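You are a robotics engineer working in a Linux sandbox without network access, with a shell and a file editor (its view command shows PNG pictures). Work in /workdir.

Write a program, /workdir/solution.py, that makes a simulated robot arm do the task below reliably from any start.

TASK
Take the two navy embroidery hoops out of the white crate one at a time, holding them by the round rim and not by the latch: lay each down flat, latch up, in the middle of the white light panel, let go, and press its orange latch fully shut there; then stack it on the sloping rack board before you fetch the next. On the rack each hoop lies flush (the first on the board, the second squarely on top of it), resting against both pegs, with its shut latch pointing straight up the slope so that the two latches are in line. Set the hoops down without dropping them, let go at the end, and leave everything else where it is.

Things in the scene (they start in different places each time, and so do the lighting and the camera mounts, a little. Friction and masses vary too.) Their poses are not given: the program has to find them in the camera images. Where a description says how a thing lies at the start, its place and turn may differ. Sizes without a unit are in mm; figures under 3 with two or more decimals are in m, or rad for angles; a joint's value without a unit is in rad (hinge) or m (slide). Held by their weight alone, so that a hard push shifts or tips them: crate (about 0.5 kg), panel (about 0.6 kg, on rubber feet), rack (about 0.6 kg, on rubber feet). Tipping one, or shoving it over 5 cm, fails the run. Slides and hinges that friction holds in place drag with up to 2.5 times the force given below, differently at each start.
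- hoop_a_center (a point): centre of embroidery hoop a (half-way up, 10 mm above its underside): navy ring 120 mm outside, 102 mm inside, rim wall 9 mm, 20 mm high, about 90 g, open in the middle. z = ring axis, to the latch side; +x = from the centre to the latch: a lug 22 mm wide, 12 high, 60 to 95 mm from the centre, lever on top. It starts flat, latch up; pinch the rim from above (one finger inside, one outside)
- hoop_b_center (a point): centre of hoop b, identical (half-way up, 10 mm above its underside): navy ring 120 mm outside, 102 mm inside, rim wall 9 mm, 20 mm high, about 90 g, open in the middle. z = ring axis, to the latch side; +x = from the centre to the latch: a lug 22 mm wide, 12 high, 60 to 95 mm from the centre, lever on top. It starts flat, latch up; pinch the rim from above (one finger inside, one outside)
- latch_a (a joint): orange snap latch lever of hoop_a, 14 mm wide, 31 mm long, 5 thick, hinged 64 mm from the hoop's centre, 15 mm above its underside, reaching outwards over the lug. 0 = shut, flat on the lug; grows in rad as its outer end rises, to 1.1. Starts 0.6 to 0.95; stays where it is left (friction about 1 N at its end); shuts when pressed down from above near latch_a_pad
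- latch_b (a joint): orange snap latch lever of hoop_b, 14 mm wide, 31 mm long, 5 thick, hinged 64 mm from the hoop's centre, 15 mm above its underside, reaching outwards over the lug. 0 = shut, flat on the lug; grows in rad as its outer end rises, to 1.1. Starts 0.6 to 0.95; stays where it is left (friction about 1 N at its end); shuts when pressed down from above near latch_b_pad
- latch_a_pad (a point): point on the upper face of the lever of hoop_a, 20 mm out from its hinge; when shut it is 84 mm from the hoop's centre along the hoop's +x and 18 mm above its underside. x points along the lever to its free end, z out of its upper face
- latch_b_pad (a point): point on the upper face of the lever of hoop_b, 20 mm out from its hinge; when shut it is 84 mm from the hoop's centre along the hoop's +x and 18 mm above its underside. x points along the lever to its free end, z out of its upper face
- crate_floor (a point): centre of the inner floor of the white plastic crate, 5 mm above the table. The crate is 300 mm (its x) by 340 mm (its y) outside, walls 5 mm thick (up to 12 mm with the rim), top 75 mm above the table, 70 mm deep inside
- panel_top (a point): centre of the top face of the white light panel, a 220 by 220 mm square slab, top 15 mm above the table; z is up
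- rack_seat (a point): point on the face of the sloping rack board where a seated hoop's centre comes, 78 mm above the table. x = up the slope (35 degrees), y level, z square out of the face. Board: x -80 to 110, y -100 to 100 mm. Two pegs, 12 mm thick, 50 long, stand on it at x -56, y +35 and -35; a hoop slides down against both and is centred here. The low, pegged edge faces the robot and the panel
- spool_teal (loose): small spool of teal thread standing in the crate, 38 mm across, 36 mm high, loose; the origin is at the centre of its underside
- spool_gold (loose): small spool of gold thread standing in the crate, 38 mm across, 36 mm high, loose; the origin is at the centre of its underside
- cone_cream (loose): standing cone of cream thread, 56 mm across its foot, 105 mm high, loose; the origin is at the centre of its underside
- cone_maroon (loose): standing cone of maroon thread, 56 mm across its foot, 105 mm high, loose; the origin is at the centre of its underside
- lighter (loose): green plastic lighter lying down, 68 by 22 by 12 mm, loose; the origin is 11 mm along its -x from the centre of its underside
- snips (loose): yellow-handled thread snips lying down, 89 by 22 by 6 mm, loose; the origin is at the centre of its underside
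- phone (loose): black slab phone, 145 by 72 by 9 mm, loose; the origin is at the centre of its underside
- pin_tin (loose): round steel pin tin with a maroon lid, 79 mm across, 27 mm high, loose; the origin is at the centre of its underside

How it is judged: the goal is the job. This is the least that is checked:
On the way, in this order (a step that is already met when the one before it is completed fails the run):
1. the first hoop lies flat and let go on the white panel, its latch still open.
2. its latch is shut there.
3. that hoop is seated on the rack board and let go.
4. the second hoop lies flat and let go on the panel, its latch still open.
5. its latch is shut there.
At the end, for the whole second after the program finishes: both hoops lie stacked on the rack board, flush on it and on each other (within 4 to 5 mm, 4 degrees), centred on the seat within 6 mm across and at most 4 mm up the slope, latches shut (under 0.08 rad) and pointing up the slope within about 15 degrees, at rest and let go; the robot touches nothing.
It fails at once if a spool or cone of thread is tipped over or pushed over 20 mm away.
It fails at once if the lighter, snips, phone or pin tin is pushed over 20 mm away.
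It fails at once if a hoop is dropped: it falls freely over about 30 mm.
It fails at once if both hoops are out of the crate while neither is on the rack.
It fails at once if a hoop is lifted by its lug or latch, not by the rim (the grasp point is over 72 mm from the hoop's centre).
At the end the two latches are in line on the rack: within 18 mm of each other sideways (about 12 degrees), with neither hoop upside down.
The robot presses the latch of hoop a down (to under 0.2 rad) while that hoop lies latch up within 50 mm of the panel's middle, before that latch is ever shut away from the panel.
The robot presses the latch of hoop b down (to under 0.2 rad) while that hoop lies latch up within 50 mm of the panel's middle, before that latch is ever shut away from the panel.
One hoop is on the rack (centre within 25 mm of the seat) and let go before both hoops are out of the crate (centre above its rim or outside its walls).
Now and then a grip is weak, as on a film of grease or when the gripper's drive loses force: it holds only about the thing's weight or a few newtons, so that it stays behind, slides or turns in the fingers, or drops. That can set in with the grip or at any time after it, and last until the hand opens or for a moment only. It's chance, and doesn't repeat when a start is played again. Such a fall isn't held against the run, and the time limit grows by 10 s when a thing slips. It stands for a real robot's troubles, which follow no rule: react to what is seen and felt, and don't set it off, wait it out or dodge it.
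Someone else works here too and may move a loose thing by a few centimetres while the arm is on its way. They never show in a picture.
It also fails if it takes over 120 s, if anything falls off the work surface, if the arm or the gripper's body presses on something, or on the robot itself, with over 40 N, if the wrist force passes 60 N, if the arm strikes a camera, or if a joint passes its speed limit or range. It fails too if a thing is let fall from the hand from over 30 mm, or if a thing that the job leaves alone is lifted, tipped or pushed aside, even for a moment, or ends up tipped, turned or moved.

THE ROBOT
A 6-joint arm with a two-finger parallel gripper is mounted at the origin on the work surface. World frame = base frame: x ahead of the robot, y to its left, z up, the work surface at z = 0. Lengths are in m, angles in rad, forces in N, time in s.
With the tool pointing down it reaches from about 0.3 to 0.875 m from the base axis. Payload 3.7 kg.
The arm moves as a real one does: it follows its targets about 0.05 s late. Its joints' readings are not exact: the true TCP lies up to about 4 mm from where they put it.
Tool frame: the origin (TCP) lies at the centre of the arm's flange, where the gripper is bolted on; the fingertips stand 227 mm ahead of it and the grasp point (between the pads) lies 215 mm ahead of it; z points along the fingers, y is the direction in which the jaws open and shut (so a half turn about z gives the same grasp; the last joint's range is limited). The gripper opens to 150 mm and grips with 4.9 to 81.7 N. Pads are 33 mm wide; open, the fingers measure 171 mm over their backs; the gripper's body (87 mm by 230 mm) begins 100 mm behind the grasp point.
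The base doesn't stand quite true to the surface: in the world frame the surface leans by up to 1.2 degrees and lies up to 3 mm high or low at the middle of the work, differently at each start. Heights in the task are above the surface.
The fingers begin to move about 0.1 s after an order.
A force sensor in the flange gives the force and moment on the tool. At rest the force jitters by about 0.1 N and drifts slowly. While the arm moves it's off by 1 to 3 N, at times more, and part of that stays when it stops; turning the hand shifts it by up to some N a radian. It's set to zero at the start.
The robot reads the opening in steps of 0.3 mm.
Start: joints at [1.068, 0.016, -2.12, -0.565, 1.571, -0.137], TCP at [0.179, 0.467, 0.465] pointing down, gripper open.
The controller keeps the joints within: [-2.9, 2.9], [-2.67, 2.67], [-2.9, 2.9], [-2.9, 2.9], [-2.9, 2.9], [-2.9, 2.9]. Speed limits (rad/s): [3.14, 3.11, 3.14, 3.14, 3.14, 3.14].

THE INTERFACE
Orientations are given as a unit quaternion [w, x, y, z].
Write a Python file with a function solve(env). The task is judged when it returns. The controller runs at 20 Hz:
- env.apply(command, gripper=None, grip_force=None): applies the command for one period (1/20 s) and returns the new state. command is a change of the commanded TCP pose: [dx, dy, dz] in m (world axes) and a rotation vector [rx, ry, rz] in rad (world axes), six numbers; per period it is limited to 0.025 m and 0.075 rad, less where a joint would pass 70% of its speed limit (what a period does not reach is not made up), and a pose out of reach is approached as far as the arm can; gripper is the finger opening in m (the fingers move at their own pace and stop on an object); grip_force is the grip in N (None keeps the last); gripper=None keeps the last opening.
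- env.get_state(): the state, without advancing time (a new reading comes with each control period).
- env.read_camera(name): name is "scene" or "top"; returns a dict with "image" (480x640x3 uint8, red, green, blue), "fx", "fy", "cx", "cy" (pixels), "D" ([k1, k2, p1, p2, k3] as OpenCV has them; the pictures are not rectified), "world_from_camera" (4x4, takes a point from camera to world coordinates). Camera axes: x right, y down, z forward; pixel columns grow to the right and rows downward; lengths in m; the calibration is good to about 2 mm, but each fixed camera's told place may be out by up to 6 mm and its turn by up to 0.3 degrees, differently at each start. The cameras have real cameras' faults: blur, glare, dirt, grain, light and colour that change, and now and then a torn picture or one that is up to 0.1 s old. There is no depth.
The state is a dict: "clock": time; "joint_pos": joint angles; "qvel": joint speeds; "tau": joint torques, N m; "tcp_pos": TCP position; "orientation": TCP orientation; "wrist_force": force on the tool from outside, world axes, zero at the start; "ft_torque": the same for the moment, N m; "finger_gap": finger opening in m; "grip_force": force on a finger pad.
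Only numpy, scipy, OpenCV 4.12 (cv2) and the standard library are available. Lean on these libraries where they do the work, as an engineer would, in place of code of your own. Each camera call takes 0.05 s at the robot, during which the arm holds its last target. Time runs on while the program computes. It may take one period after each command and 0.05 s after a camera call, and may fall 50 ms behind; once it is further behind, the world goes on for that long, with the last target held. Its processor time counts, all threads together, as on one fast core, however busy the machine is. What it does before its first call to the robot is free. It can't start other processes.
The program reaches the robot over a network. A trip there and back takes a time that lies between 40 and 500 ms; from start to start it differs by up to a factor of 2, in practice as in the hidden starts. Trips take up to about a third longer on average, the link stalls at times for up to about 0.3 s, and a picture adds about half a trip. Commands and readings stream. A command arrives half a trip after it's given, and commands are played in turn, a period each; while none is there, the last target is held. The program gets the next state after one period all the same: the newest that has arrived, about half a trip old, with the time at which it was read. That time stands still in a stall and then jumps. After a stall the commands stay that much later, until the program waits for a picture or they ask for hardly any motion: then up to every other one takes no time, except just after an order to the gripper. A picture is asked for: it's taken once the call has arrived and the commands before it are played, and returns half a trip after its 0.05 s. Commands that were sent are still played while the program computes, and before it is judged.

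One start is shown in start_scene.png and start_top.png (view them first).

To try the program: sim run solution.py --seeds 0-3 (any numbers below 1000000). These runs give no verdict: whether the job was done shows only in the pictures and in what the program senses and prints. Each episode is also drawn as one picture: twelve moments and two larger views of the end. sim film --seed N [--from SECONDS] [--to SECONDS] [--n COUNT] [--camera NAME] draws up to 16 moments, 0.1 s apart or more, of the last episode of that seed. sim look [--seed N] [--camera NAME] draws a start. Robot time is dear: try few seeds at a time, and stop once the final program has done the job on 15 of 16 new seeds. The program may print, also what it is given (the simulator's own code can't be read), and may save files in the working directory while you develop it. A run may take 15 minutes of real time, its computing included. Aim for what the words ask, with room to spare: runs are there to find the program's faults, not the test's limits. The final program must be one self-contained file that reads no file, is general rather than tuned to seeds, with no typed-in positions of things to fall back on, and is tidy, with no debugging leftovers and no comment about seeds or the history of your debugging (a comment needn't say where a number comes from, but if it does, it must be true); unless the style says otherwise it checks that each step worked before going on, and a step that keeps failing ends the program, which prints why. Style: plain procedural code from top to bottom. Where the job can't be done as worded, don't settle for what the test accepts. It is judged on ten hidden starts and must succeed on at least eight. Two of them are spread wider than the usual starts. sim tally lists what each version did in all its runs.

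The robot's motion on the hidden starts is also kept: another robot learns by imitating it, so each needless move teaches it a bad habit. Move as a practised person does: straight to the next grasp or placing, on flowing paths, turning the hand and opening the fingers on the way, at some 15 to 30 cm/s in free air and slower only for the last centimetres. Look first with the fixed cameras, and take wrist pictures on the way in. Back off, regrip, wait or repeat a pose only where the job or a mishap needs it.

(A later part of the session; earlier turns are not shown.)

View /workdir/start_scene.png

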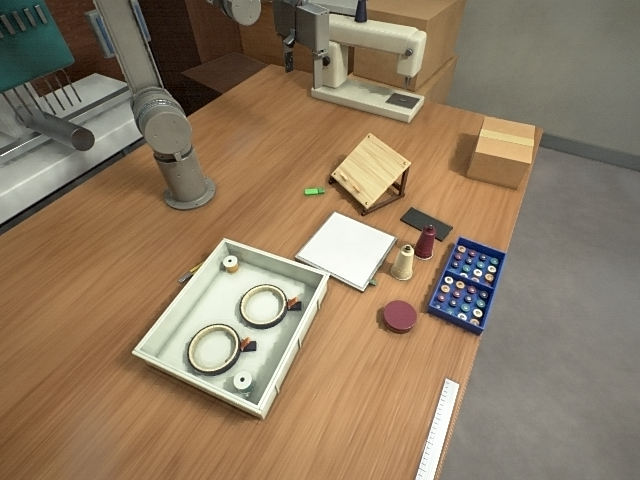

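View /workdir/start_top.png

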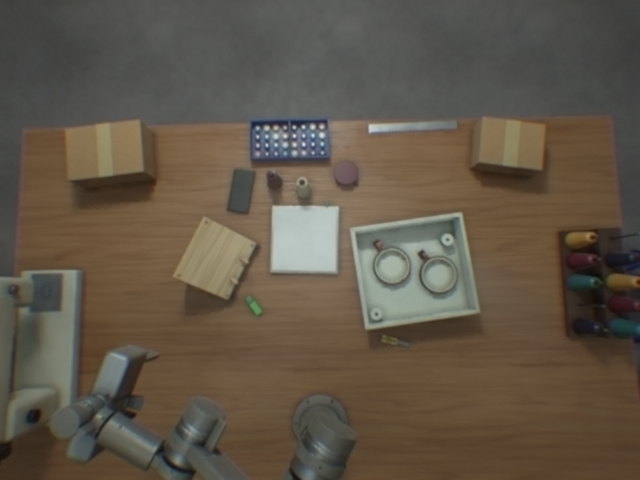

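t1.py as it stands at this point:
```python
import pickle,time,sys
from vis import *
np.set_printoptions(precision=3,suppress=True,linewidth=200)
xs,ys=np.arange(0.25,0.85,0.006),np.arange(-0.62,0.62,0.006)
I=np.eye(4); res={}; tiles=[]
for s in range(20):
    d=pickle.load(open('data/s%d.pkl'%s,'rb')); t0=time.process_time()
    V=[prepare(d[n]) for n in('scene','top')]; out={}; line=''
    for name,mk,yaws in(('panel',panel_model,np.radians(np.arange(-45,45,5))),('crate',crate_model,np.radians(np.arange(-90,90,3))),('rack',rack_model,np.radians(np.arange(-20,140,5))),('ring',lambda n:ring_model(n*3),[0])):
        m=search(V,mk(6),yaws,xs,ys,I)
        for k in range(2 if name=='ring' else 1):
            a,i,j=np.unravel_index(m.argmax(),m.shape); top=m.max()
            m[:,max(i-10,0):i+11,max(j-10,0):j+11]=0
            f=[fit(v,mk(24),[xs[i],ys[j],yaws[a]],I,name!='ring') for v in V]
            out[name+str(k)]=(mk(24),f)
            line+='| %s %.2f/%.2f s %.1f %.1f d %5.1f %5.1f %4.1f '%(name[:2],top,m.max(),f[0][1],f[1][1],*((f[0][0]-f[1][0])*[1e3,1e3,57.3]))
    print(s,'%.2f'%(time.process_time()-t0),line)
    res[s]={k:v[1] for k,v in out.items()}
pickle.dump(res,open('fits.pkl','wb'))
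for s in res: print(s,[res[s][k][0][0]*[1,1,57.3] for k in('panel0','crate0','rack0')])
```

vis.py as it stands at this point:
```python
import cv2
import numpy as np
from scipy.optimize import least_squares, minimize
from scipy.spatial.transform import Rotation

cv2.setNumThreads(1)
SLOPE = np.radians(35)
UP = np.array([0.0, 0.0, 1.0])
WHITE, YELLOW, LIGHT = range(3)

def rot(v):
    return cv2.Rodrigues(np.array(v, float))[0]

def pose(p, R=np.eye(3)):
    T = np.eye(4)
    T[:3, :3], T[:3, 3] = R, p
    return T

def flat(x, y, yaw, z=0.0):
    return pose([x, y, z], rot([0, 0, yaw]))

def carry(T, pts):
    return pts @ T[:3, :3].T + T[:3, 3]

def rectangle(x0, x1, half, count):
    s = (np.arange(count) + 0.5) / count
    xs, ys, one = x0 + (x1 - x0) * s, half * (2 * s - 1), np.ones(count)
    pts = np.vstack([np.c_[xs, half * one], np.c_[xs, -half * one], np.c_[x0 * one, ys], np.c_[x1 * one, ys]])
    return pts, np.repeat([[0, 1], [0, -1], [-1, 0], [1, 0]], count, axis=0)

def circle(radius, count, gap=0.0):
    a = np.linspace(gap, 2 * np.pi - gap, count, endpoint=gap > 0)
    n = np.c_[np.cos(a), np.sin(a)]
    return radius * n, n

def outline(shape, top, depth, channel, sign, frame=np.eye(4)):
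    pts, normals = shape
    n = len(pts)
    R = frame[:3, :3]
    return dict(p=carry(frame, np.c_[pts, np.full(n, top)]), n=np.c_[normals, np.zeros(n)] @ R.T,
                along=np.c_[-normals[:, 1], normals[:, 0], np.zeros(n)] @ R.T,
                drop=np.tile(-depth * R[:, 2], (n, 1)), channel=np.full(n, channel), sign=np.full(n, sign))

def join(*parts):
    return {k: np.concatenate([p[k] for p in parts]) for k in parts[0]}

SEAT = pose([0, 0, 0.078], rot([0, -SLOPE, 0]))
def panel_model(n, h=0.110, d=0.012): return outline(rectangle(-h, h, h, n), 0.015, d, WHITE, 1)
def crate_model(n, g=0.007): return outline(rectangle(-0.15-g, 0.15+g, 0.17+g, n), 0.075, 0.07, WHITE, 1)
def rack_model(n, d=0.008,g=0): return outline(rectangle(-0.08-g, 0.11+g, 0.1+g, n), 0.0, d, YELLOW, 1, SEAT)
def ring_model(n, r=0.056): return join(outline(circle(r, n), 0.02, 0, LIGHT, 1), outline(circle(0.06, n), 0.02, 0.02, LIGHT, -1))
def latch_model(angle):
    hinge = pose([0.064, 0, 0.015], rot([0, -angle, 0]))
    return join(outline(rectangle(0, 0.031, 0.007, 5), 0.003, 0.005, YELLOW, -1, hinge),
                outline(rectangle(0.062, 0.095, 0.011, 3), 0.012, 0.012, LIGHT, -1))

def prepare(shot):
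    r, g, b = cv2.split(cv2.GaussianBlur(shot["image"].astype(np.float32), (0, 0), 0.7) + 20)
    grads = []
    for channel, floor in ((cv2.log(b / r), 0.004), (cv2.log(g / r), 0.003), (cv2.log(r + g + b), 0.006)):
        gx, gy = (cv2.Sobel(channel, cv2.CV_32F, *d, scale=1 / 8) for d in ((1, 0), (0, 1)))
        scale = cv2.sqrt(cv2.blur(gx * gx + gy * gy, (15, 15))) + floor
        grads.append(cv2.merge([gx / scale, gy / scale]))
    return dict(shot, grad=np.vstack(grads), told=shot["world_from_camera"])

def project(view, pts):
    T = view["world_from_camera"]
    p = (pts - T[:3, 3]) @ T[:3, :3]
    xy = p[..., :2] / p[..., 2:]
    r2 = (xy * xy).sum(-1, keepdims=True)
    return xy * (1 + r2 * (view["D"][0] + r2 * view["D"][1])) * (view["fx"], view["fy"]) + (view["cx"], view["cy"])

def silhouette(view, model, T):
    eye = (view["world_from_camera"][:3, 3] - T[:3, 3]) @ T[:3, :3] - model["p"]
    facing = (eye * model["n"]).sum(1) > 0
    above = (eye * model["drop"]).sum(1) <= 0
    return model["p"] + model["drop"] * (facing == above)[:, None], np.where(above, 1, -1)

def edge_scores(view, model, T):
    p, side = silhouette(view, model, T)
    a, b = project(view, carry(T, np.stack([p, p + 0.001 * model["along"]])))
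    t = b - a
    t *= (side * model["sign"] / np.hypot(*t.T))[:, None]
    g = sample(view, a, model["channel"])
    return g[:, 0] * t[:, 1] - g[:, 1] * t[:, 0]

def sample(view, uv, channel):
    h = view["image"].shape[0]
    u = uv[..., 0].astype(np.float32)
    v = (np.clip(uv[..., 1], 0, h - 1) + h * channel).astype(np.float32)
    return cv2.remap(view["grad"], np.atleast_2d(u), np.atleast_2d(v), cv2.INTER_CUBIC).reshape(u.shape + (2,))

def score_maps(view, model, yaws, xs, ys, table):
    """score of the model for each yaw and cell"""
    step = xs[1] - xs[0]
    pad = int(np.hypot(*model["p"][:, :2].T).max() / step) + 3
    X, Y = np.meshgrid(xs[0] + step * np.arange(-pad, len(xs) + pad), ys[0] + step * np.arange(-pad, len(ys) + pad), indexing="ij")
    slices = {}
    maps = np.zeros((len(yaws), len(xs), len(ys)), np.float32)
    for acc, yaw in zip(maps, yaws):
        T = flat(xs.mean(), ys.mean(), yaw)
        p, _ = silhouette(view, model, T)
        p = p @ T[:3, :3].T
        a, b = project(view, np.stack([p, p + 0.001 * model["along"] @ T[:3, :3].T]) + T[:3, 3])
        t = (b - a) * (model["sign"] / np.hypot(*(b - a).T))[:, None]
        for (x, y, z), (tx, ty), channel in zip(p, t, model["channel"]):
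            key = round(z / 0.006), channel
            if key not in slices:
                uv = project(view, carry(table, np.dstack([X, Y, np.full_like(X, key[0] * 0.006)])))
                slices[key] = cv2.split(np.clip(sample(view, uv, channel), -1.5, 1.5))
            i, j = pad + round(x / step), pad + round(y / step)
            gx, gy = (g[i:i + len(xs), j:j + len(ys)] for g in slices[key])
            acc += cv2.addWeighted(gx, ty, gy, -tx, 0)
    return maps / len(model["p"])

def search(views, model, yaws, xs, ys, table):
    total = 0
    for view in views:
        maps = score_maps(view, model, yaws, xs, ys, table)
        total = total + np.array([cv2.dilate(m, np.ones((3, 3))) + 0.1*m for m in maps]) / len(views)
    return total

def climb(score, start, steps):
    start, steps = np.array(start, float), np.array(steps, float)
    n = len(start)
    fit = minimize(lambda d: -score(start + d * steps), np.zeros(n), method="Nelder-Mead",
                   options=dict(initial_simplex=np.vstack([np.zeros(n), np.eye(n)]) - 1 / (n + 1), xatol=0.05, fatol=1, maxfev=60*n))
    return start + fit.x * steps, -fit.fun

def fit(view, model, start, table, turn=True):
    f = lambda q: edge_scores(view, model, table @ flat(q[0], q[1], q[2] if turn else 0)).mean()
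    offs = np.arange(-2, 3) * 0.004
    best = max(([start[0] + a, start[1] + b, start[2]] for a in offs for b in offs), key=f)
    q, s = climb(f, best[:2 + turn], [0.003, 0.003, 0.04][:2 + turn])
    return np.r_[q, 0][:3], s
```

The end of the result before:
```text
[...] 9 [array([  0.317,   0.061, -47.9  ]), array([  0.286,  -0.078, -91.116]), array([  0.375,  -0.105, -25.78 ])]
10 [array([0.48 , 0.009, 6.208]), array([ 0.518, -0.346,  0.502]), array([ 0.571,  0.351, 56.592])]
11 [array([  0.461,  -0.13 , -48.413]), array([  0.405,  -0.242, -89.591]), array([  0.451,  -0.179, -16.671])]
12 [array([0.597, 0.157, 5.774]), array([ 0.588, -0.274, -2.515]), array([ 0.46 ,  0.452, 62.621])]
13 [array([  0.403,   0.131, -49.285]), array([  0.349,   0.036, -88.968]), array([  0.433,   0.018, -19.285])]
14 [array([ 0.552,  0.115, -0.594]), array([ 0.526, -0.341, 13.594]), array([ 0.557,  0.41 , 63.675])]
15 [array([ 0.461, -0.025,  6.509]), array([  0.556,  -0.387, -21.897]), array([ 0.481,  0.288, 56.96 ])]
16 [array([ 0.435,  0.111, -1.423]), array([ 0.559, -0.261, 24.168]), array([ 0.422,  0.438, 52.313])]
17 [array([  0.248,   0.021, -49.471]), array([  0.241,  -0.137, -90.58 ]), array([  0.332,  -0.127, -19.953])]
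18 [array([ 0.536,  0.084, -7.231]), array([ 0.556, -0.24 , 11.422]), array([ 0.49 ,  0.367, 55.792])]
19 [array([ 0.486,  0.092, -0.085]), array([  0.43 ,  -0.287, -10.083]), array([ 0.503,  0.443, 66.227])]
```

```bash
cd /workdir; sed -i 's/scale = cv2.sqrt(cv2.blur(gx \* gx + gy \* gy, (15, 15))) + floor/scale = cv2.sqrt(cv2.blur(gx * gx + gy * gy, (15, 15)) + floor ** 2)/' vis.py; OMP_NUM_THREADS=1 python3 t1.py
cat > t2.py <<'E'
import pickle
from vis import *
np.set_printoptions(precision=1,suppress=True,linewidth=200)
res=pickle.load(open('fits.pkl','rb')); I=np.eye(4)
A={}
for s in range(20):
    d=pickle.load(open('data/s%d.pkl'%s,'rb')); V=[prepare(d[n]) for n in('scene','top')]
    for vi,v in enumerate(V):
        for name,mk,p0 in (('panel0',lambda a,b:panel_model(24,a,b),[.11,.012]),('crate0',lambda a,b:crate_model(24,a),[.007,0]),('rack0',lambda a,b:rack_model(24,b,a),[0,.008]),('ring0',lambda a,b:ring_model(72,a),[.056,0])):
            q,sc=climb(lambda q:edge_scores(v,mk(q[3],q[4]),flat(*q[:3])).mean(),np.r_[res[s][name][vi][0],p0],[.002,.002,.02,.002,.003])
            A.setdefault((name,vi),[]).append(q[3:]*1e3)
for k,a in A.items(): print(k,np.median(a,0),np.std(a,0))
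E
OMP_NUM_THREADS=1 python3 t2.py
```

```text
0 0.32 | pa 1.32/1.05 s 2.1 1.7 d  -9.5   8.9  0.2 | cr 1.30/0.71 s 1.9 1.8 d -13.5  -0.4  0.2 | ra 1.25/0.83 s 1.6 1.6 d -21.1  25.8 -0.9 | ri 0.71/0.52 s 1.4 1.1 d -11.8   2.6  0.0 | ri 0.52/0.38 s 1.7 1.2 d -11.5   1.6  0.0 
1 0.32 | pa 1.62/0.90 s 1.9 2.0 d   7.7  -7.3  0.0 | cr 1.42/0.99 s 1.9 1.9 d   6.0 -12.4 -0.2 | ra 1.64/0.82 s 1.9 1.6 d   2.6  -6.9 -0.8 | ri 0.88/0.84 s 1.5 1.1 d   4.6  -8.5  0.0 | ri 0.84/0.27 s 1.6 1.3 d   4.2  -7.8  0.0 
2 0.32 | pa 1.56/0.78 s 2.0 2.0 d  -9.2   4.3  0.6 | cr 1.43/0.77 s 1.5 2.1 d -11.0   5.8  0.0 | ra 1.41/0.81 s 1.6 1.6 d -14.0  12.2 -0.5 | ri 0.92/0.71 s 1.7 1.3 d  -6.6   3.7  0.0 | ri 0.71/0.33 s 1.6 1.1 d  -8.9   4.0  0.0 
3 0.31 | pa 1.55/0.82 s 1.5 1.7 d   5.5   5.0  1.4 | cr 1.60/0.85 s 1.4 1.9 d   4.5   8.3  0.4 | ra 1.42/0.83 s 1.8 1.3 d  -0.2   2.3  0.2 | ri 0.92/0.66 s 1.5 0.9 d  -0.8   4.9  0.0 | ri 0.66/0.34 s 1.5 1.2 d   1.5   4.6  0.0 
4 0.29 | pa 1.57/0.74 s 1.6 2.1 d  -2.3   9.5 -0.1 | cr 1.38/0.85 s 1.5 2.0 d  -8.3   7.8 -0.1 | ra 1.65/0.85 s 2.0 1.8 d  -6.0  10.9  1.1 | ri 0.70/0.65 s 1.3 1.0 d  -6.1   5.4  0.0 | ri 0.65/0.30 s 1.5 1.0 d  -5.1   7.1  0.0 
5 0.29 | pa 1.75/0.83 s 2.4 1.6 d  -1.8   3.8  0.4 | cr 1.63/0.79 s 1.8 1.7 d  -1.1  -5.5  0.4 | ra 1.46/0.78 s 1.6 1.4 d  -8.6  12.7 -0.5 | ri 0.91/0.74 s 1.4 1.0 d   1.3  -0.8  0.0 | ri 0.74/0.32 s 1.6 1.2 d   2.1  -2.5  0.0 
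6 0.29 | pa 1.60/0.78 s 2.0 2.0 d   4.0   9.5  0.0 | cr 1.48/0.74 s 1.7 2.0 d  -2.7  11.2  0.0 | ra 1.73/0.87 s 2.0 2.0 d  -1.9  11.6  0.6 | ri 0.84/0.52 s 1.6 1.1 d  -1.2   9.1  0.0 | ri 0.52/0.30 s 1.5 1.0 d  -0.8   8.9  0.0 
7 0.28 | pa 1.57/0.83 s 1.6 2.0 d  -0.7   6.1  0.1 | cr 1.34/0.76 s 1.4 2.1 d  -7.2   3.1 -0.2 | ra 1.41/0.80 s 1.6 2.0 d  -1.6  14.2  0.5 | ri 0.72/0.68 s 1.6 1.0 d  -4.3   4.7  0.0 | ri 0.68/0.31 s 1.8 1.1 d  -2.2   3.9  0.0 
8 0.29 | pa 1.48/0.75 s 1.8 2.0 d   6.2  -0.9  0.5 | cr 1.40/0.72 s 1.3 1.9 d  -1.6  -1.5 -0.2 | ra 1.66/0.70 s 2.0 1.8 d   7.0  -6.7 -0.3 | ri 0.77/0.76 s 1.6 1.0 d   4.5   3.0  0.0 | ri 0.76/0.28 s 1.6 0.8 d   4.3   3.8  0.0 
9 0.29 | pa 1.58/0.82 s 2.4 2.0 d -12.2   5.8  0.1 | cr 1.47/0.84 s 2.0 2.0 d -13.2   9.1  0.0 | ra 1.52/0.81 s 1.8 1.8 d -13.5   6.4 -0.8 | ri 0.77/0.69 s 1.7 1.3 d -12.8   5.2  0.0 | ri 0.69/0.31 s 1.5 1.1 d -12.5   4.9  0.0 
10 0.30 | pa 1.64/0.85 s 2.3 2.0 d   1.4   8.7 -0.1 | cr 1.43/0.84 s 1.9 2.0 d  -1.9   4.7 -0.1 | ra 1.66/0.80 s 2.0 1.9 d  -2.0  13.1 -0.3 | ri 0.82/0.49 s 1.4 1.0 d   1.2   6.9  0.0 | ri 0.49/0.28 s 1.7 1.2 d   1.7   6.0  0.0 
11 0.28 | pa 1.66/0.79 s 1.8 1.7 d   5.4  -2.1  0.5 | cr 1.08/0.62 s 2.0 1.2 d   3.5  -4.1  0.0 | ra 1.60/0.74 s 2.0 1.5 d   2.9  -5.4  0.8 | ri 0.61/0.42 s 1.6 0.7 d   0.7  -0.0  0.0 | ri 0.42/0.29 s 1.0 0.4 d  -2.5  -1.3  0.0 
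12 0.30 | pa 1.56/0.92 s 1.7 2.0 d   3.7  -5.1  0.6 | cr 1.51/0.85 s 1.5 2.0 d   2.6   1.1  0.2 | ra 1.46/0.74 s 1.6 1.9 d   6.0 -16.7 -0.7 | ri 0.78/0.61 s 1.7 0.9 d  -0.2  -1.6  0.0 | ri 0.61/0.30 s 1.6 0.6 d  -0.1  -0.7  0.0 
13 0.29 | pa 1.58/0.68 s 1.9 1.8 d  -6.7  -0.8  0.4 | cr 1.56/0.80 s 1.7 1.7 d -13.2  -0.2 -0.1 | ra 0.94/0.83 s 1.7 0.5 d  20.5 -17.1 -1.8 | ri 0.77/0.76 s 1.4 0.8 d  -9.2   1.5  0.0 | ri 0.76/0.31 s 1.6 1.2 d  -9.2   1.5  0.0 
14 0.30 | pa 1.60/0.77 s 1.6 1.9 d  -0.5   4.9  0.4 | cr 1.39/0.76 s 1.6 1.8 d  -4.8   5.3  0.2 | ra 1.67/0.84 s 2.0 1.7 d   2.2   2.1  0.4 | ri 0.63/0.55 s 1.9 0.8 d  -3.4   3.3  0.0 | ri 0.55/0.36 s 2.0 1.0 d  -3.2   3.6  0.0 
15 0.31 | pa 1.57/0.73 s 1.6 2.1 d   1.3  -4.1  0.2 | cr 1.32/0.74 s 1.3 1.9 d   5.5  -8.2  0.2 | ra 1.71/0.74 s 2.2 1.9 d   2.2  -1.7  0.7 | ri 0.91/0.72 s 1.7 0.8 d   1.4  -5.5  0.0 | ri 0.72/0.32 s 1.7 1.0 d   3.5  -5.3  0.0 
16 0.30 | pa 1.68/0.76 s 1.6 2.0 d   5.2  11.1 -0.1 | cr 1.55/0.79 s 1.8 1.8 d   3.3  10.0 -0.0 | ra 1.43/0.80 s 1.6 1.9 d   6.4   6.3 -0.5 | ri 0.86/0.81 s 1.7 0.8 d   3.1  12.6  0.0 | ri 0.81/0.36 s 1.8 0.8 d   2.3  13.7  0.0 
17 0.30 | pa 1.68/0.80 s 2.3 1.8 d   7.1  -2.5  0.6 | cr 1.46/0.96 s 1.4 2.0 d   3.5  -3.2  0.2 | ra 1.54/0.76 s 1.8 1.7 d   1.6   8.5  0.1 | ri 0.74/0.66 s 1.7 1.3 d  10.1  -5.3  0.0 | ri 0.66/0.29 s 1.3 1.0 d   8.5  -3.8  0.0 
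18 0.31 | pa 1.51/0.79 s 1.4 1.9 d   2.9   0.7 -0.4 | cr 1.18/0.68 s 1.2 2.0 d   0.8  13.8  0.3 | ra 1.77/0.74 s 2.0 2.0 d   2.9   2.0 -0.2 | ri 1.02/0.57 s 1.5 1.1 d   0.2   0.7  0.0 | ri 0.57/0.29 s 1.6 1.1 d   1.1   0.4  0.0 
19 0.29 | pa 1.73/0.85 s 2.0 2.0 d -10.7   0.1  0.3 | cr 1.48/0.79 s 1.7 2.0 d  -7.4  -6.8  0.1 | ra 1.62/0.94 s 1.9 1.9 d  -9.5   4.3  0.8 | ri 0.70/0.69 s 1.7 0.9 d  -9.7  -3.8  0.0 | ri 0.69/0.32 s 1.7 0.9 d -10.5  -2.9  0.0 
0 [array([0.58 , 0.124, 1.914]), array([  0.451,  -0.318, -18.188]), array([ 0.402,  0.45 , 66.55 ])]
1 [array([0.581, 0.126, 6.664]), array([ 0.591, -0.256, 26.151]), array([ 0.545,  0.448, 49.174])]
2 [array([0.417, 0.076, 4.253]), array([ 0.533, -0.302, -2.304]), array([ 0.538,  0.38 , 59.169])]
3 [array([ 0.497,  0.16 , -1.149]), array([ 0.459, -0.223, 12.721]), array([ 0.541,  0.428, 61.437])]
4 [array([ 0.514,  0.084, -5.281]), array([ 0.46 , -0.249,  1.571]), array([ 0.515,  0.351, 65.403])]
5 [array([ 0.52 ,  0.121, -5.55 ]), array([  0.497,  -0.282, -20.636]), array([ 0.508,  0.401, 63.594])]
6 [array([0.598, 0.076, 0.237]), array([ 0.584, -0.291,  7.284]), array([ 0.465,  0.342, 63.715])]
7 [array([ 0.516, -0.035, -6.15 ]), array([  0.537,  -0.371, -13.011]), array([ 0.537,  0.266, 64.597])]
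8 [array([ 0.547,  0.042, -2.664]), array([ 0.503, -0.363, 14.767]), array([ 0.464,  0.382, 51.676])]
9 [array([0.433, 0.1  , 6.545]), array([ 0.591, -0.305, 12.279]), array([ 0.565,  0.388, 55.091])]
10 [array([0.48 , 0.009, 6.208]), array([ 0.518, -0.346,  0.502]), array([ 0.571,  0.351, 56.569])]
11 [array([ 0.6  , -0.059,  0.174]), array([  0.46 ,  -0.429, -38.694]), array([ 0.464,  0.389, 61.353])]
12 [array([0.598, 0.157, 5.813]), array([ 0.588, -0.274, -2.514]), array([ 0.46 ,  0.452, 62.635])]
13 [array([0.527, 0.151, 0.818]), array([ 0.454, -0.206, 20.364]), array([ 0.423,  0.434, 56.733])]
14 [array([ 0.552,  0.115, -0.574]), array([ 0.526, -0.341, 13.533]), array([ 0.557,  0.41 , 63.781])]
15 [array([ 0.461, -0.025,  6.577]), array([  0.556,  -0.387, -21.855]), array([ 0.481,  0.288, 56.878])]
16 [array([ 0.435,  0.111, -1.445]), array([ 0.559, -0.261, 24.148]), array([ 0.422,  0.438, 52.208])]
17 [array([0.454, 0.058, 0.001]), array([ 0.535, -0.303, 15.789]), array([ 0.597,  0.402, 47.989])]
18 [array([ 0.536,  0.085, -7.072]), array([ 0.556, -0.24 , 11.457]), array([ 0.49 ,  0.367, 55.843])]
19 [array([ 0.486,  0.092, -0.085]), array([  0.43 ,  -0.287, -10.083]), array([ 0.503,  0.442, 66.215])]
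('panel0', 0) [108.5   9.7] [2.1 5. ]
('crate0', 0) [4.6 2.3] [1.6 3.8]
('rack0', 0) [1.2 5.4] [1.  2.6]
('ring0', 0) [55.6  0.7] [0.4 0.7]
('panel0', 1) [111.6  11.6] [0.6 1.3]
('crate0', 1) [8.3 0.5] [0.9 1. ]
('rack0', 1) [1.9 9.4] [ 1.  12.8]
('ring0', 1) [55.4  0.8] [0.4 0.4]
```

```bash
cd /workdir; cat > mot.py <<'E'
import pickle
TIP=0.227
def hand_rotation(q):
    return rot([q[3], q[4], 0]) @ rot([0, 0, q[5]]) @ np.diag([1.0, -1, -1])
def hand_of(state):
    R = Rotation.from_quat(np.roll(state["orientation"], -1)).as_matrix()
    axis = np.cross(UP, -R[:, 2])
    tilt = axis / max(np.linalg.norm(axis), 1e-9) * np.arccos(np.clip(-R[2, 2], -1, 1))
    x = rot(-tilt) @ R[:, 0]
    guess = state["joint_pos"][0] - state["joint_pos"][5]
    yaw = guess + (np.arctan2(x[1], x[0]) - guess + np.pi) % (2*np.pi) - np.pi
    return np.r_[state["tcp_pos"] + TIP * R[:, 2], tilt[:2], yaw]
LOG=[]; SHOTS=[]
def step(a,q,gap=None,force=None):
    R0,R1=hand_rotation(a['q']),hand_rotation(q)
    d=np.r_[q[:3]-TIP*R1[:,2]-a['q'][:3]+TIP*R0[:,2],Rotation.from_matrix(R1@R0.T).as_rotvec()]
    s=a['env'].apply(d,gripper=gap,grip_force=force); a['q']=np.array(q); a['s']=s
    LOG.append((a['tag'],np.array(q),hand_of(s),s)); return s
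def path(q0,legs,n=9):
    pts=[q0]+[np.array(l[0],float) for l in legs]; t=[0]
    for p,q,l in zip(pts,pts[1:],legs):
        t.append(t[-1]+max(np.linalg.norm(q[:3]-p[:3])/l[1],abs(q[5]-p[5])/1.2,np.linalg.norm(q[3:5]-p[3:5])/0.6,0.01))
    ts=np.arange(-n+2,int(t[-1]/0.05)+n+1)*0.05
    w=np.hanning(n+2)[1:-1]; w/=w.sum()
    return np.array([np.convolve(np.interp(ts,t,c),w,'valid') for c in np.array(pts).T]).T
def go(a,tag,legs,gap=None,force=None):
    a['tag']=tag
    for q in path(a['q'],legs): step(a,q,gap,force)
def hold(a,n,gap=None,force=None):
    for i in range(n): step(a,a['q'],gap,force)
def touch(a,tag,d,dist,v,F):
    a['tag']=tag; hold(a,8); f0=a['s']['wrist_force']; d=np.r_[d,0,0,0]
    for i in range(int(dist/v/0.05)):
        s=step(a,a['q']+d*v*0.05)
        if -(s['wrist_force']-f0)@d[:3]>F: break
    q=hand_of(s); hold(a,10); return q
def snap(a,tag,cams=('scene',)):
    for n in cams: SHOTS.append((tag,n,a['env'].read_camera(n),a['q'].copy()))
def dump(): pickle.dump((LOG,SHOTS),open('data/log.pkl','wb'))
E
cat > e1_body.py <<'E'
def solve(env):
    s=env.get_state(); a=dict(env=env,q=hand_of(s),s=s,tag='')
    f=pickle.load(open('fits.pkl','rb'))[2]
    P=(f['panel0'][0][0]+f['panel0'][1][0])/2
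    try:
        go(a,'go',[([P[0],P[1],0.10,0,0,1.0],0.25),([P[0],P[1],0.032,0,0,1.0],0.1)],gap=0.0,force=20)
        print(touch(a,'touch',[0,0,-1],0.03,0.008,6))
        snap(a,'touch')
        q=a['q'].copy();q[2]=0.12
        go(a,'up',[(q,0.1)],gap=0.04)
        go(a,'tilt',[([0.5,0.25,0.22,0.5,-0.3,0.3],0.25),([0.55,0.0,0.2,-0.3,0.3,-1.0],0.25),([0.5,-0.2,0.15,0,0,1.0],0.25)])
        hold(a,10); snap(a,'fing')
    finally: dump()
E
cat vis.py mot.py e1_body.py > e1.py; sim run e1.py --seeds 2; cp data/log.pkl data/e1.pkl
python3 -c "
import pickle,numpy as np
np.set_printoptions(precision=2,suppress=True,linewidth=200)
L,S=pickle.load(open('data/e1.pkl','rb'))
for i,(t,q,h,s) in enumerate(L):
  if t=='touch' or i%5==0: print(t,'%.3f'%s['clock'],q[:3]*1e3,h[:3]*1e3,s['wrist_force'],'%.1f'%(s['finger_gap']*1e3),s['grip_force'])
"
```

```text
seed 2: ran (14.87 s)
  peaks (forces smoothed over 0.04 s; joint_speed as a share of its limit): {'wrist_N': 44.47, 'joint_speed': 0.49}
  printed:
    [ 0.42225838  0.07419726  0.01662303  0.00137309 -0.00151229  1.00004782]
seed 2 drawn, picture: /workdir/pics/film_22_2.png
1 run
go 0.000 [178.67 466.25 237.6 ] [178.55 466.44 237.66] [0. 0. 0.] 150.1 0.0
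go 0.217 [191.84 444.98 230.14] [178.82 466.01 237.41] [-0.03  0.07  0.23] 147.9 0.0
go 0.450 [222.71 395.16 212.67] [192.23 444.88 230.16] [-0.42  0.56 -0.13] 110.4 0.0
go 0.717 [254.26 344.24 194.82] [225.51 390.2  211.17] [ 0.43 -0.36  0.9 ] 63.4 0.0
go 0.975 [285.81 293.32 176.97] [258.11 337.64 192.89] [-0.29  0.44  1.84] 17.7 0.0
go 1.217 [317.35 242.41 159.13] [288.68 288.52 176.35] [-0.82 -0.67  0.38] 0.6 0.0
go 1.475 [348.9  191.49 141.28] [321.37 235.95 158.3 ] [-0.12 -0.31 -1.75] 0.6 0.0
go 1.700 [380.44 140.57 123.43] [349.75 190.11 142.26] [-0.58 -0.57 -0.59] 0.6 0.0
go 1.967 [410.71  91.73 105.29] [383.3  135.78 123.17] [0.17 0.39 0.89] 0.6 0.0
go 2.217 [421.78  73.86  82.79] [412.25  87.75 104.46] [-0.05 -0.25 -0.16] 0.6 0.0
go 2.475 [421.84  73.75  57.81] [422.67  72.92  81.45] [-0.56 -1.07 -0.77] 0.6 0.0
go 2.725 [421.84  73.75  36.12] [422.26  72.93  56.27] [ 1.08 -0.24  0.07] 0.6 0.0
go 2.975 [421.84  73.75  32.  ] [421.4   72.92  35.  ] [ 0.13 -1.14 -0.56] 0.6 0.0
touch 3.017 [421.84  73.75  32.  ] [421.35  73.01  33.45] [-0.1  -1.13 -0.31] 0.6 0.0
touch 3.075 [421.84  73.75  32.  ] [421.57  73.22  32.57] [-0.17 -1.34 -0.12] 0.6 0.0
touch 3.125 [421.84  73.75  32.  ] [421.86  73.42  32.64] [-0.16 -1.21  0.06] 0.6 0.0
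touch 3.175 [421.84  73.75  32.  ] [421.97  73.61  32.75] [ 0.17 -1.14  0.42] 0.6 0.0
touch 3.225 [421.84  73.75  32.  ] [421.96  73.77  32.76] [ 0.01 -1.33  0.41] 0.6 0.0
touch 3.275 [421.84  73.75  32.  ] [421.93  73.89  32.75] [ 0.   -1.27  0.24] 0.6 0.0
touch 3.308 [421.84  73.75  32.  ] [421.91  73.95  32.75] [ 0.25 -1.47  0.53] 0.6 0.0
touch 3.358 [421.84  73.75  32.  ] [421.91  74.02  32.76] [ 0.33 -1.25  0.63] 0.6 0.0
touch 3.425 [421.84  73.75  31.6 ] [421.9   74.09  32.76] [ 0.53 -1.39  0.51] 0.6 0.0
touch 3.475 [421.84  73.75  31.2 ] [421.9   74.12  32.76] [ 0.4  -1.28  0.64] 0.6 0.0
touch 3.517 [421.84  73.75  30.8 ] [421.89  74.13  32.75] [ 0.68 -1.2   0.54] 0.6 0.0
touch 3.550 [421.84  73.75  30.4 ] [421.89  74.15  32.76] [ 0.51 -1.45  0.62] 0.6 0.0
touch 3.617 [421.84  73.75  30.  ] [422.18  74.17  32.96] [ 0.39 -1.6   0.92] 0.6 0.0
touch 3.658 [421.84  73.75  29.6 ] [422.51  74.18  33.03] [ 0.15 -1.32  0.51] 0.6 0.0
touch 3.725 [421.84  73.75  29.2 ] [422.68  74.19  32.56] [-0.2  -1.31  0.69] 0.6 0.0
touch 3.775 [421.84  73.75  28.8 ] [422.68  74.19  32.01] [-0.4  -0.82  0.81] 0.6 0.0
touch 3.800 [421.84  73.75  28.4 ] [422.66  74.19  31.71] [-0.13 -0.75  1.19] 0.6 0.0
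touch 3.875 [421.84  73.75  28.  ] [422.68  74.19  30.91] [-0.28 -0.65  0.99] 0.6 0.0
touch 3.925 [421.84  73.75  27.6 ] [422.73  74.19  30.43] [-0.13 -0.57  1.19] 0.6 0.0
touch 3.975 [421.84  73.75  27.2 ] [422.79  74.19  29.99] [-0.07 -0.59  0.8 ] 0.6 0.0
touch 4.008 [421.84  73.75  26.8 ] [422.78  74.19  29.69] [ 0.43 -0.68  0.7 ] 0.6 0.0
touch 4.058 [421.84  73.75  26.4 ] [422.68  74.2   29.23] [ 0.6  -1.04  0.45] 0.6 0.0
touch 4.117 [421.84  73.75  26.  ] [422.55  74.19  28.7 ] [ 0.17 -1.12  1.02] 0.6 0.0
touch 4.175 [421.84  73.75  25.6 ] [422.42  74.19  28.16] [-0.33 -1.11  0.94] 0.6 0.0
touch 4.217 [421.84  73.75  25.2 ] [422.37  74.19  27.8 ] [-0.08 -0.61  0.91] 0.6 0.0
touch 4.275 [421.84  73.75  24.8 ] [422.32  74.19  27.32] [ 0.28 -0.8   1.03] 0.6 0.0
touch 4.325 [421.84  73.75  24.4 ] [422.29  74.18  26.9 ] [ 0.68 -0.85  0.62] 0.6 0.0
touch 4.375 [421.84  73.75  24.  ] [422.25  74.19  26.49] [ 0.63 -0.69  1.02] 0.6 0.0
touch 4.425 [421.84  73.75  23.6 ] [422.25  74.18  26.09] [ 0.58 -0.57  1.22] 0.6 0.0
touch 4.450 [421.84  73.75  23.2 ] [422.24  74.18  25.88] [ 0.9  -0.06  1.19] 0.6 0.0
touch 4.525 [421.84  73.75  22.8 ] [422.22  74.18  25.27] [ 0.43 -0.14  1.16] 0.6 0.0
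touch 4.558 [421.84  73.75  22.4 ] [422.22  74.19  25.01] [ 0.64 -0.13  1.39] 0.6 0.0
touch 4.625 [421.84  73.75  22.  ] [422.21  74.18  24.47] [ 0.49 -0.38  1.09] 0.6 0.0
touch 4.675 [421.84  73.75  21.6 ] [422.2   74.19  24.07] [ 0.45 -0.59  1.26] 0.6 0.0
touch 4.708 [421.84  73.75  21.2 ] [422.2   74.18  23.8 ] [ 0.56 -0.81  1.21] 0.6 0.0
touch 4.775 [421.84  73.75  20.8 ] [422.2   74.19  23.27] [ 1.21 -0.57  0.48] 0.6 0.0
touch 4.825 [421.84  73.75  20.4 ] [422.19  74.18  22.86] [ 0.73 -0.23  0.38] 0.6 0.0
touch 4.875 [421.84  73.75  20.  ] [422.19  74.19  22.46] [ 0.96 -0.85  0.67] 0.6 0.0
touch 4.917 [421.84  73.75  19.6 ] [422.17  74.19  22.12] [ 0.65 -0.78  0.54] 0.6 0.0
touch 4.967 [421.84  73.75  19.2 ] [422.18  74.18  21.73] [ 0.4  -0.82  0.59] 0.6 0.0
touch 5.017 [421.84  73.75  18.8 ] [422.19  74.19  21.33] [ 0.31 -0.07  0.12] 0.6 0.0
touch 5.075 [421.84  73.75  18.4 ] [422.19  74.2   20.86] [ 0.36 -0.42  0.33] 0.6 0.0
touch 5.125 [421.84  73.75  18.  ] [422.19  74.19  20.46] [ 0.4  -0.86  0.15] 0.6 0.0
touch 5.175 [421.84  73.75  17.6 ] [422.18  74.18  20.06] [ 0.26 -0.65  0.35] 0.6 0.0
touch 5.217 [421.84  73.75  17.2 ] [422.19  74.19  19.73] [-0.26 -0.88  0.38] 0.6 0.0
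touch 5.267 [421.84  73.75  16.8 ] [422.19  74.19  19.33] [ 0.09 -0.93  0.45] 0.6 0.0
touch 5.317 [421.84  73.75  16.4 ] [422.19  74.19  18.93] [ 0.07 -0.49  0.23] 0.6 0.0
touch 5.367 [421.84  73.75  16.  ] [422.18  74.19  18.53] [-0.59 -0.34  0.58] 0.6 0.0
touch 5.425 [421.84  73.75  15.6 ] [422.19  74.18  18.06] [-0.55 -0.21  0.84] 0.6 0.0
touch 5.475 [421.84  73.75  15.2 ] [422.18  74.18  17.66] [-0.37 -0.69  0.64] 0.6 0.0
touch 5.500 [421.84  73.75  14.8 ] [422.19  74.18  17.46] [-0.83 -0.67  0.65] 0.6 0.0
touch 5.575 [421.84  73.75  14.4 ] [422.19  74.18  16.87] [-0.78 -0.32  0.79] 0.6 0.0037125999921272523
touch 5.617 [421.84  73.75  14.  ] [422.26  74.2   16.62] [-4.93 -0.9   8.96] 0.3 4.173353245194562
touch 5.667 [421.84  73.75  14.  ] [422.3   74.2   16.51] [-9.84 -1.44 18.69] 0.3 9.093964788257836
touch 5.725 [421.84  73.75  14.  ] [422.32  74.19  16.45] [-13.22  -1.63  26.3 ] 0.3 12.711965305154536
touch 5.758 [421.84  73.75  14.  ] [422.33  74.19  16.4 ] [-16.08  -1.82  31.65] 0.3 15.390922904128956
touch 5.800 [421.84  73.75  14.  ] [422.35  74.2   16.35] [-19.26  -2.66  37.92] 0.3 18.50307616445278
touch 5.858 [421.84  73.75  14.  ] [422.37  74.2   16.32] [-20.98  -3.35  42.44] 0.3 20.750809523399454
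touch 5.925 [421.84  73.75  14.  ] [422.35  74.21  16.32] [-20.34  -3.2   41.07] 0.3 19.977547898979537
touch 5.975 [421.84  73.75  14.  ] [422.36  74.21  16.33] [-20.02  -3.17  40.94] 0.3 19.977854531234698
touch 6.000 [421.84  73.75  14.  ] [422.36  74.21  16.33] [-19.94  -3.08  40.82] 0.3 19.979800308174163
touch 6.075 [421.84  73.75  14.  ] [422.35  74.2   16.32] [-19.92  -3.25  41.05] 0.3 19.97955148949586
touch 6.100 [421.84  73.75  14.  ] [422.36  74.21  16.33] [-19.95  -3.06  40.94] 0.3 19.977944985312206
up 6.550 [421.84  73.75  14.54] [422.36  74.2   16.34] [-19.92  -3.1   40.85] 0.3 19.9793239680821
up 6.800 [421.84  73.75  29.1 ] [422.7   74.21  16.62] [-0.   -0.49  7.75] 8.8 3.7423664132828094
up 7.042 [421.84  73.75  54.  ] [420.43  74.43  30.07] [-0.24  0.03 -0.69] 39.0 0.0
up 7.292 [421.84  73.75  79.  ] [421.3   74.44  56.23] [-0.44 -1.28 -0.09] 40.0 0.0
up 7.542 [421.84  73.75 103.92] [421.32  74.45  81.17] [-0.43 -0.98 -0.66] 40.0 0.0
up 7.792 [421.84  73.75 119.24] [421.26  74.45 104.97] [-0.5   0.02 -1.17] 40.0 0.0
tilt 8.050 [422.28  74.72 120.55] [422.3   74.37 120.63] [ 0.34 -0.4   0.25] 40.0 0.0
tilt 8.283 [433.98 101.13 135.53] [422.01  75.22 120.6 ] [-0.48 -1.28 -0.25] 40.0 0.0
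tilt 8.542 [454.01 146.29 161.16] [434.6  103.88 136.41] [ 0.38 -1.33 -1.1 ] 40.0 0.0
tilt 8.792 [474.12 191.63 186.88] [455.35 149.18 163.73] [-0.21 -2.56  0.85] 40.0 0.0
tilt 9.042 [493.64 233.15 211.28] [475.47 194.41 189.59] [-1.35 -1.77 -0.21] 40.0 0.0
tilt 9.283 [505.32 223.14 217.81] [493.53 233.63 211.17] [-1.35 -1.97 -0.86] 40.0 0.0
tilt 9.542 [512.85 185.77 214.86] [504.87 222.37 215.66] [-1.56 -1.42 -1.71] 40.0 0.0
tilt 9.792 [520.35 148.27 211.86] [514.27 186.93 217.22] [-1.12 -3.17 -1.08] 40.0 0.0
tilt 10.042 [527.85 110.77 208.86] [517.59 159.68 211.9 ] [-2.   -0.47  0.09] 40.0 0.0
tilt 10.292 [535.35  73.27 205.86] [525.78 122.09 210.65] [-1.93 -1.93 -0.39] 40.0 0.0
tilt 10.542 [542.85  35.77 202.86] [533.3   84.57 207.41] [-2.49 -0.19 -0.38] 40.0 0.0
tilt 10.792 [547.75  -0.43 199.08] [540.8   47.04 204.28] [-3.21 -0.69  0.58] 40.0 0.0
tilt 11.042 [542.15 -31.38 192.15] [548.18  10.4  200.92] [-2.35  0.84  0.29] 40.0 0.0
tilt 11.300 [534.65 -61.38 184.65] [544.38 -23.2  193.11] [-2.83 -0.11  0.87] 40.0 0.0
tilt 11.542 [527.15 -91.38 177.15] [536.47 -52.51 186.17] [-2.54 -1.33  0.88] 40.0 0.0
tilt 11.800 [ 519.65 -121.38  169.65] [528.81 -83.36 178.4 ] [-2.5  -0.52  1.47] 40.0 0.0
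tilt 12.050 [ 512.15 -151.38  162.15] [ 521.36 -113.21  170.9 ] [-1.34 -0.98  0.04] 40.0 0.0
tilt 12.300 [ 504.68 -181.28  154.68] [ 513.98 -143.07  163.95] [-0.4  -0.87  0.32] 40.0 0.0
tilt 12.550 [ 500.19 -199.22  150.19] [ 506.66 -173.02  157.22] [-0.11 -1.54 -0.37] 40.0 0.0
tilt 12.800 [ 500. -200.  150.] [ 500.2  -196.92  150.95] [-0.51 -0.99 -0.19] 40.0 0.0
tilt 13.050 [ 500. -200.  150.] [ 499.94 -199.53  150.52] [ 0.15 -0.28 -0.18] 40.0 0.0
```

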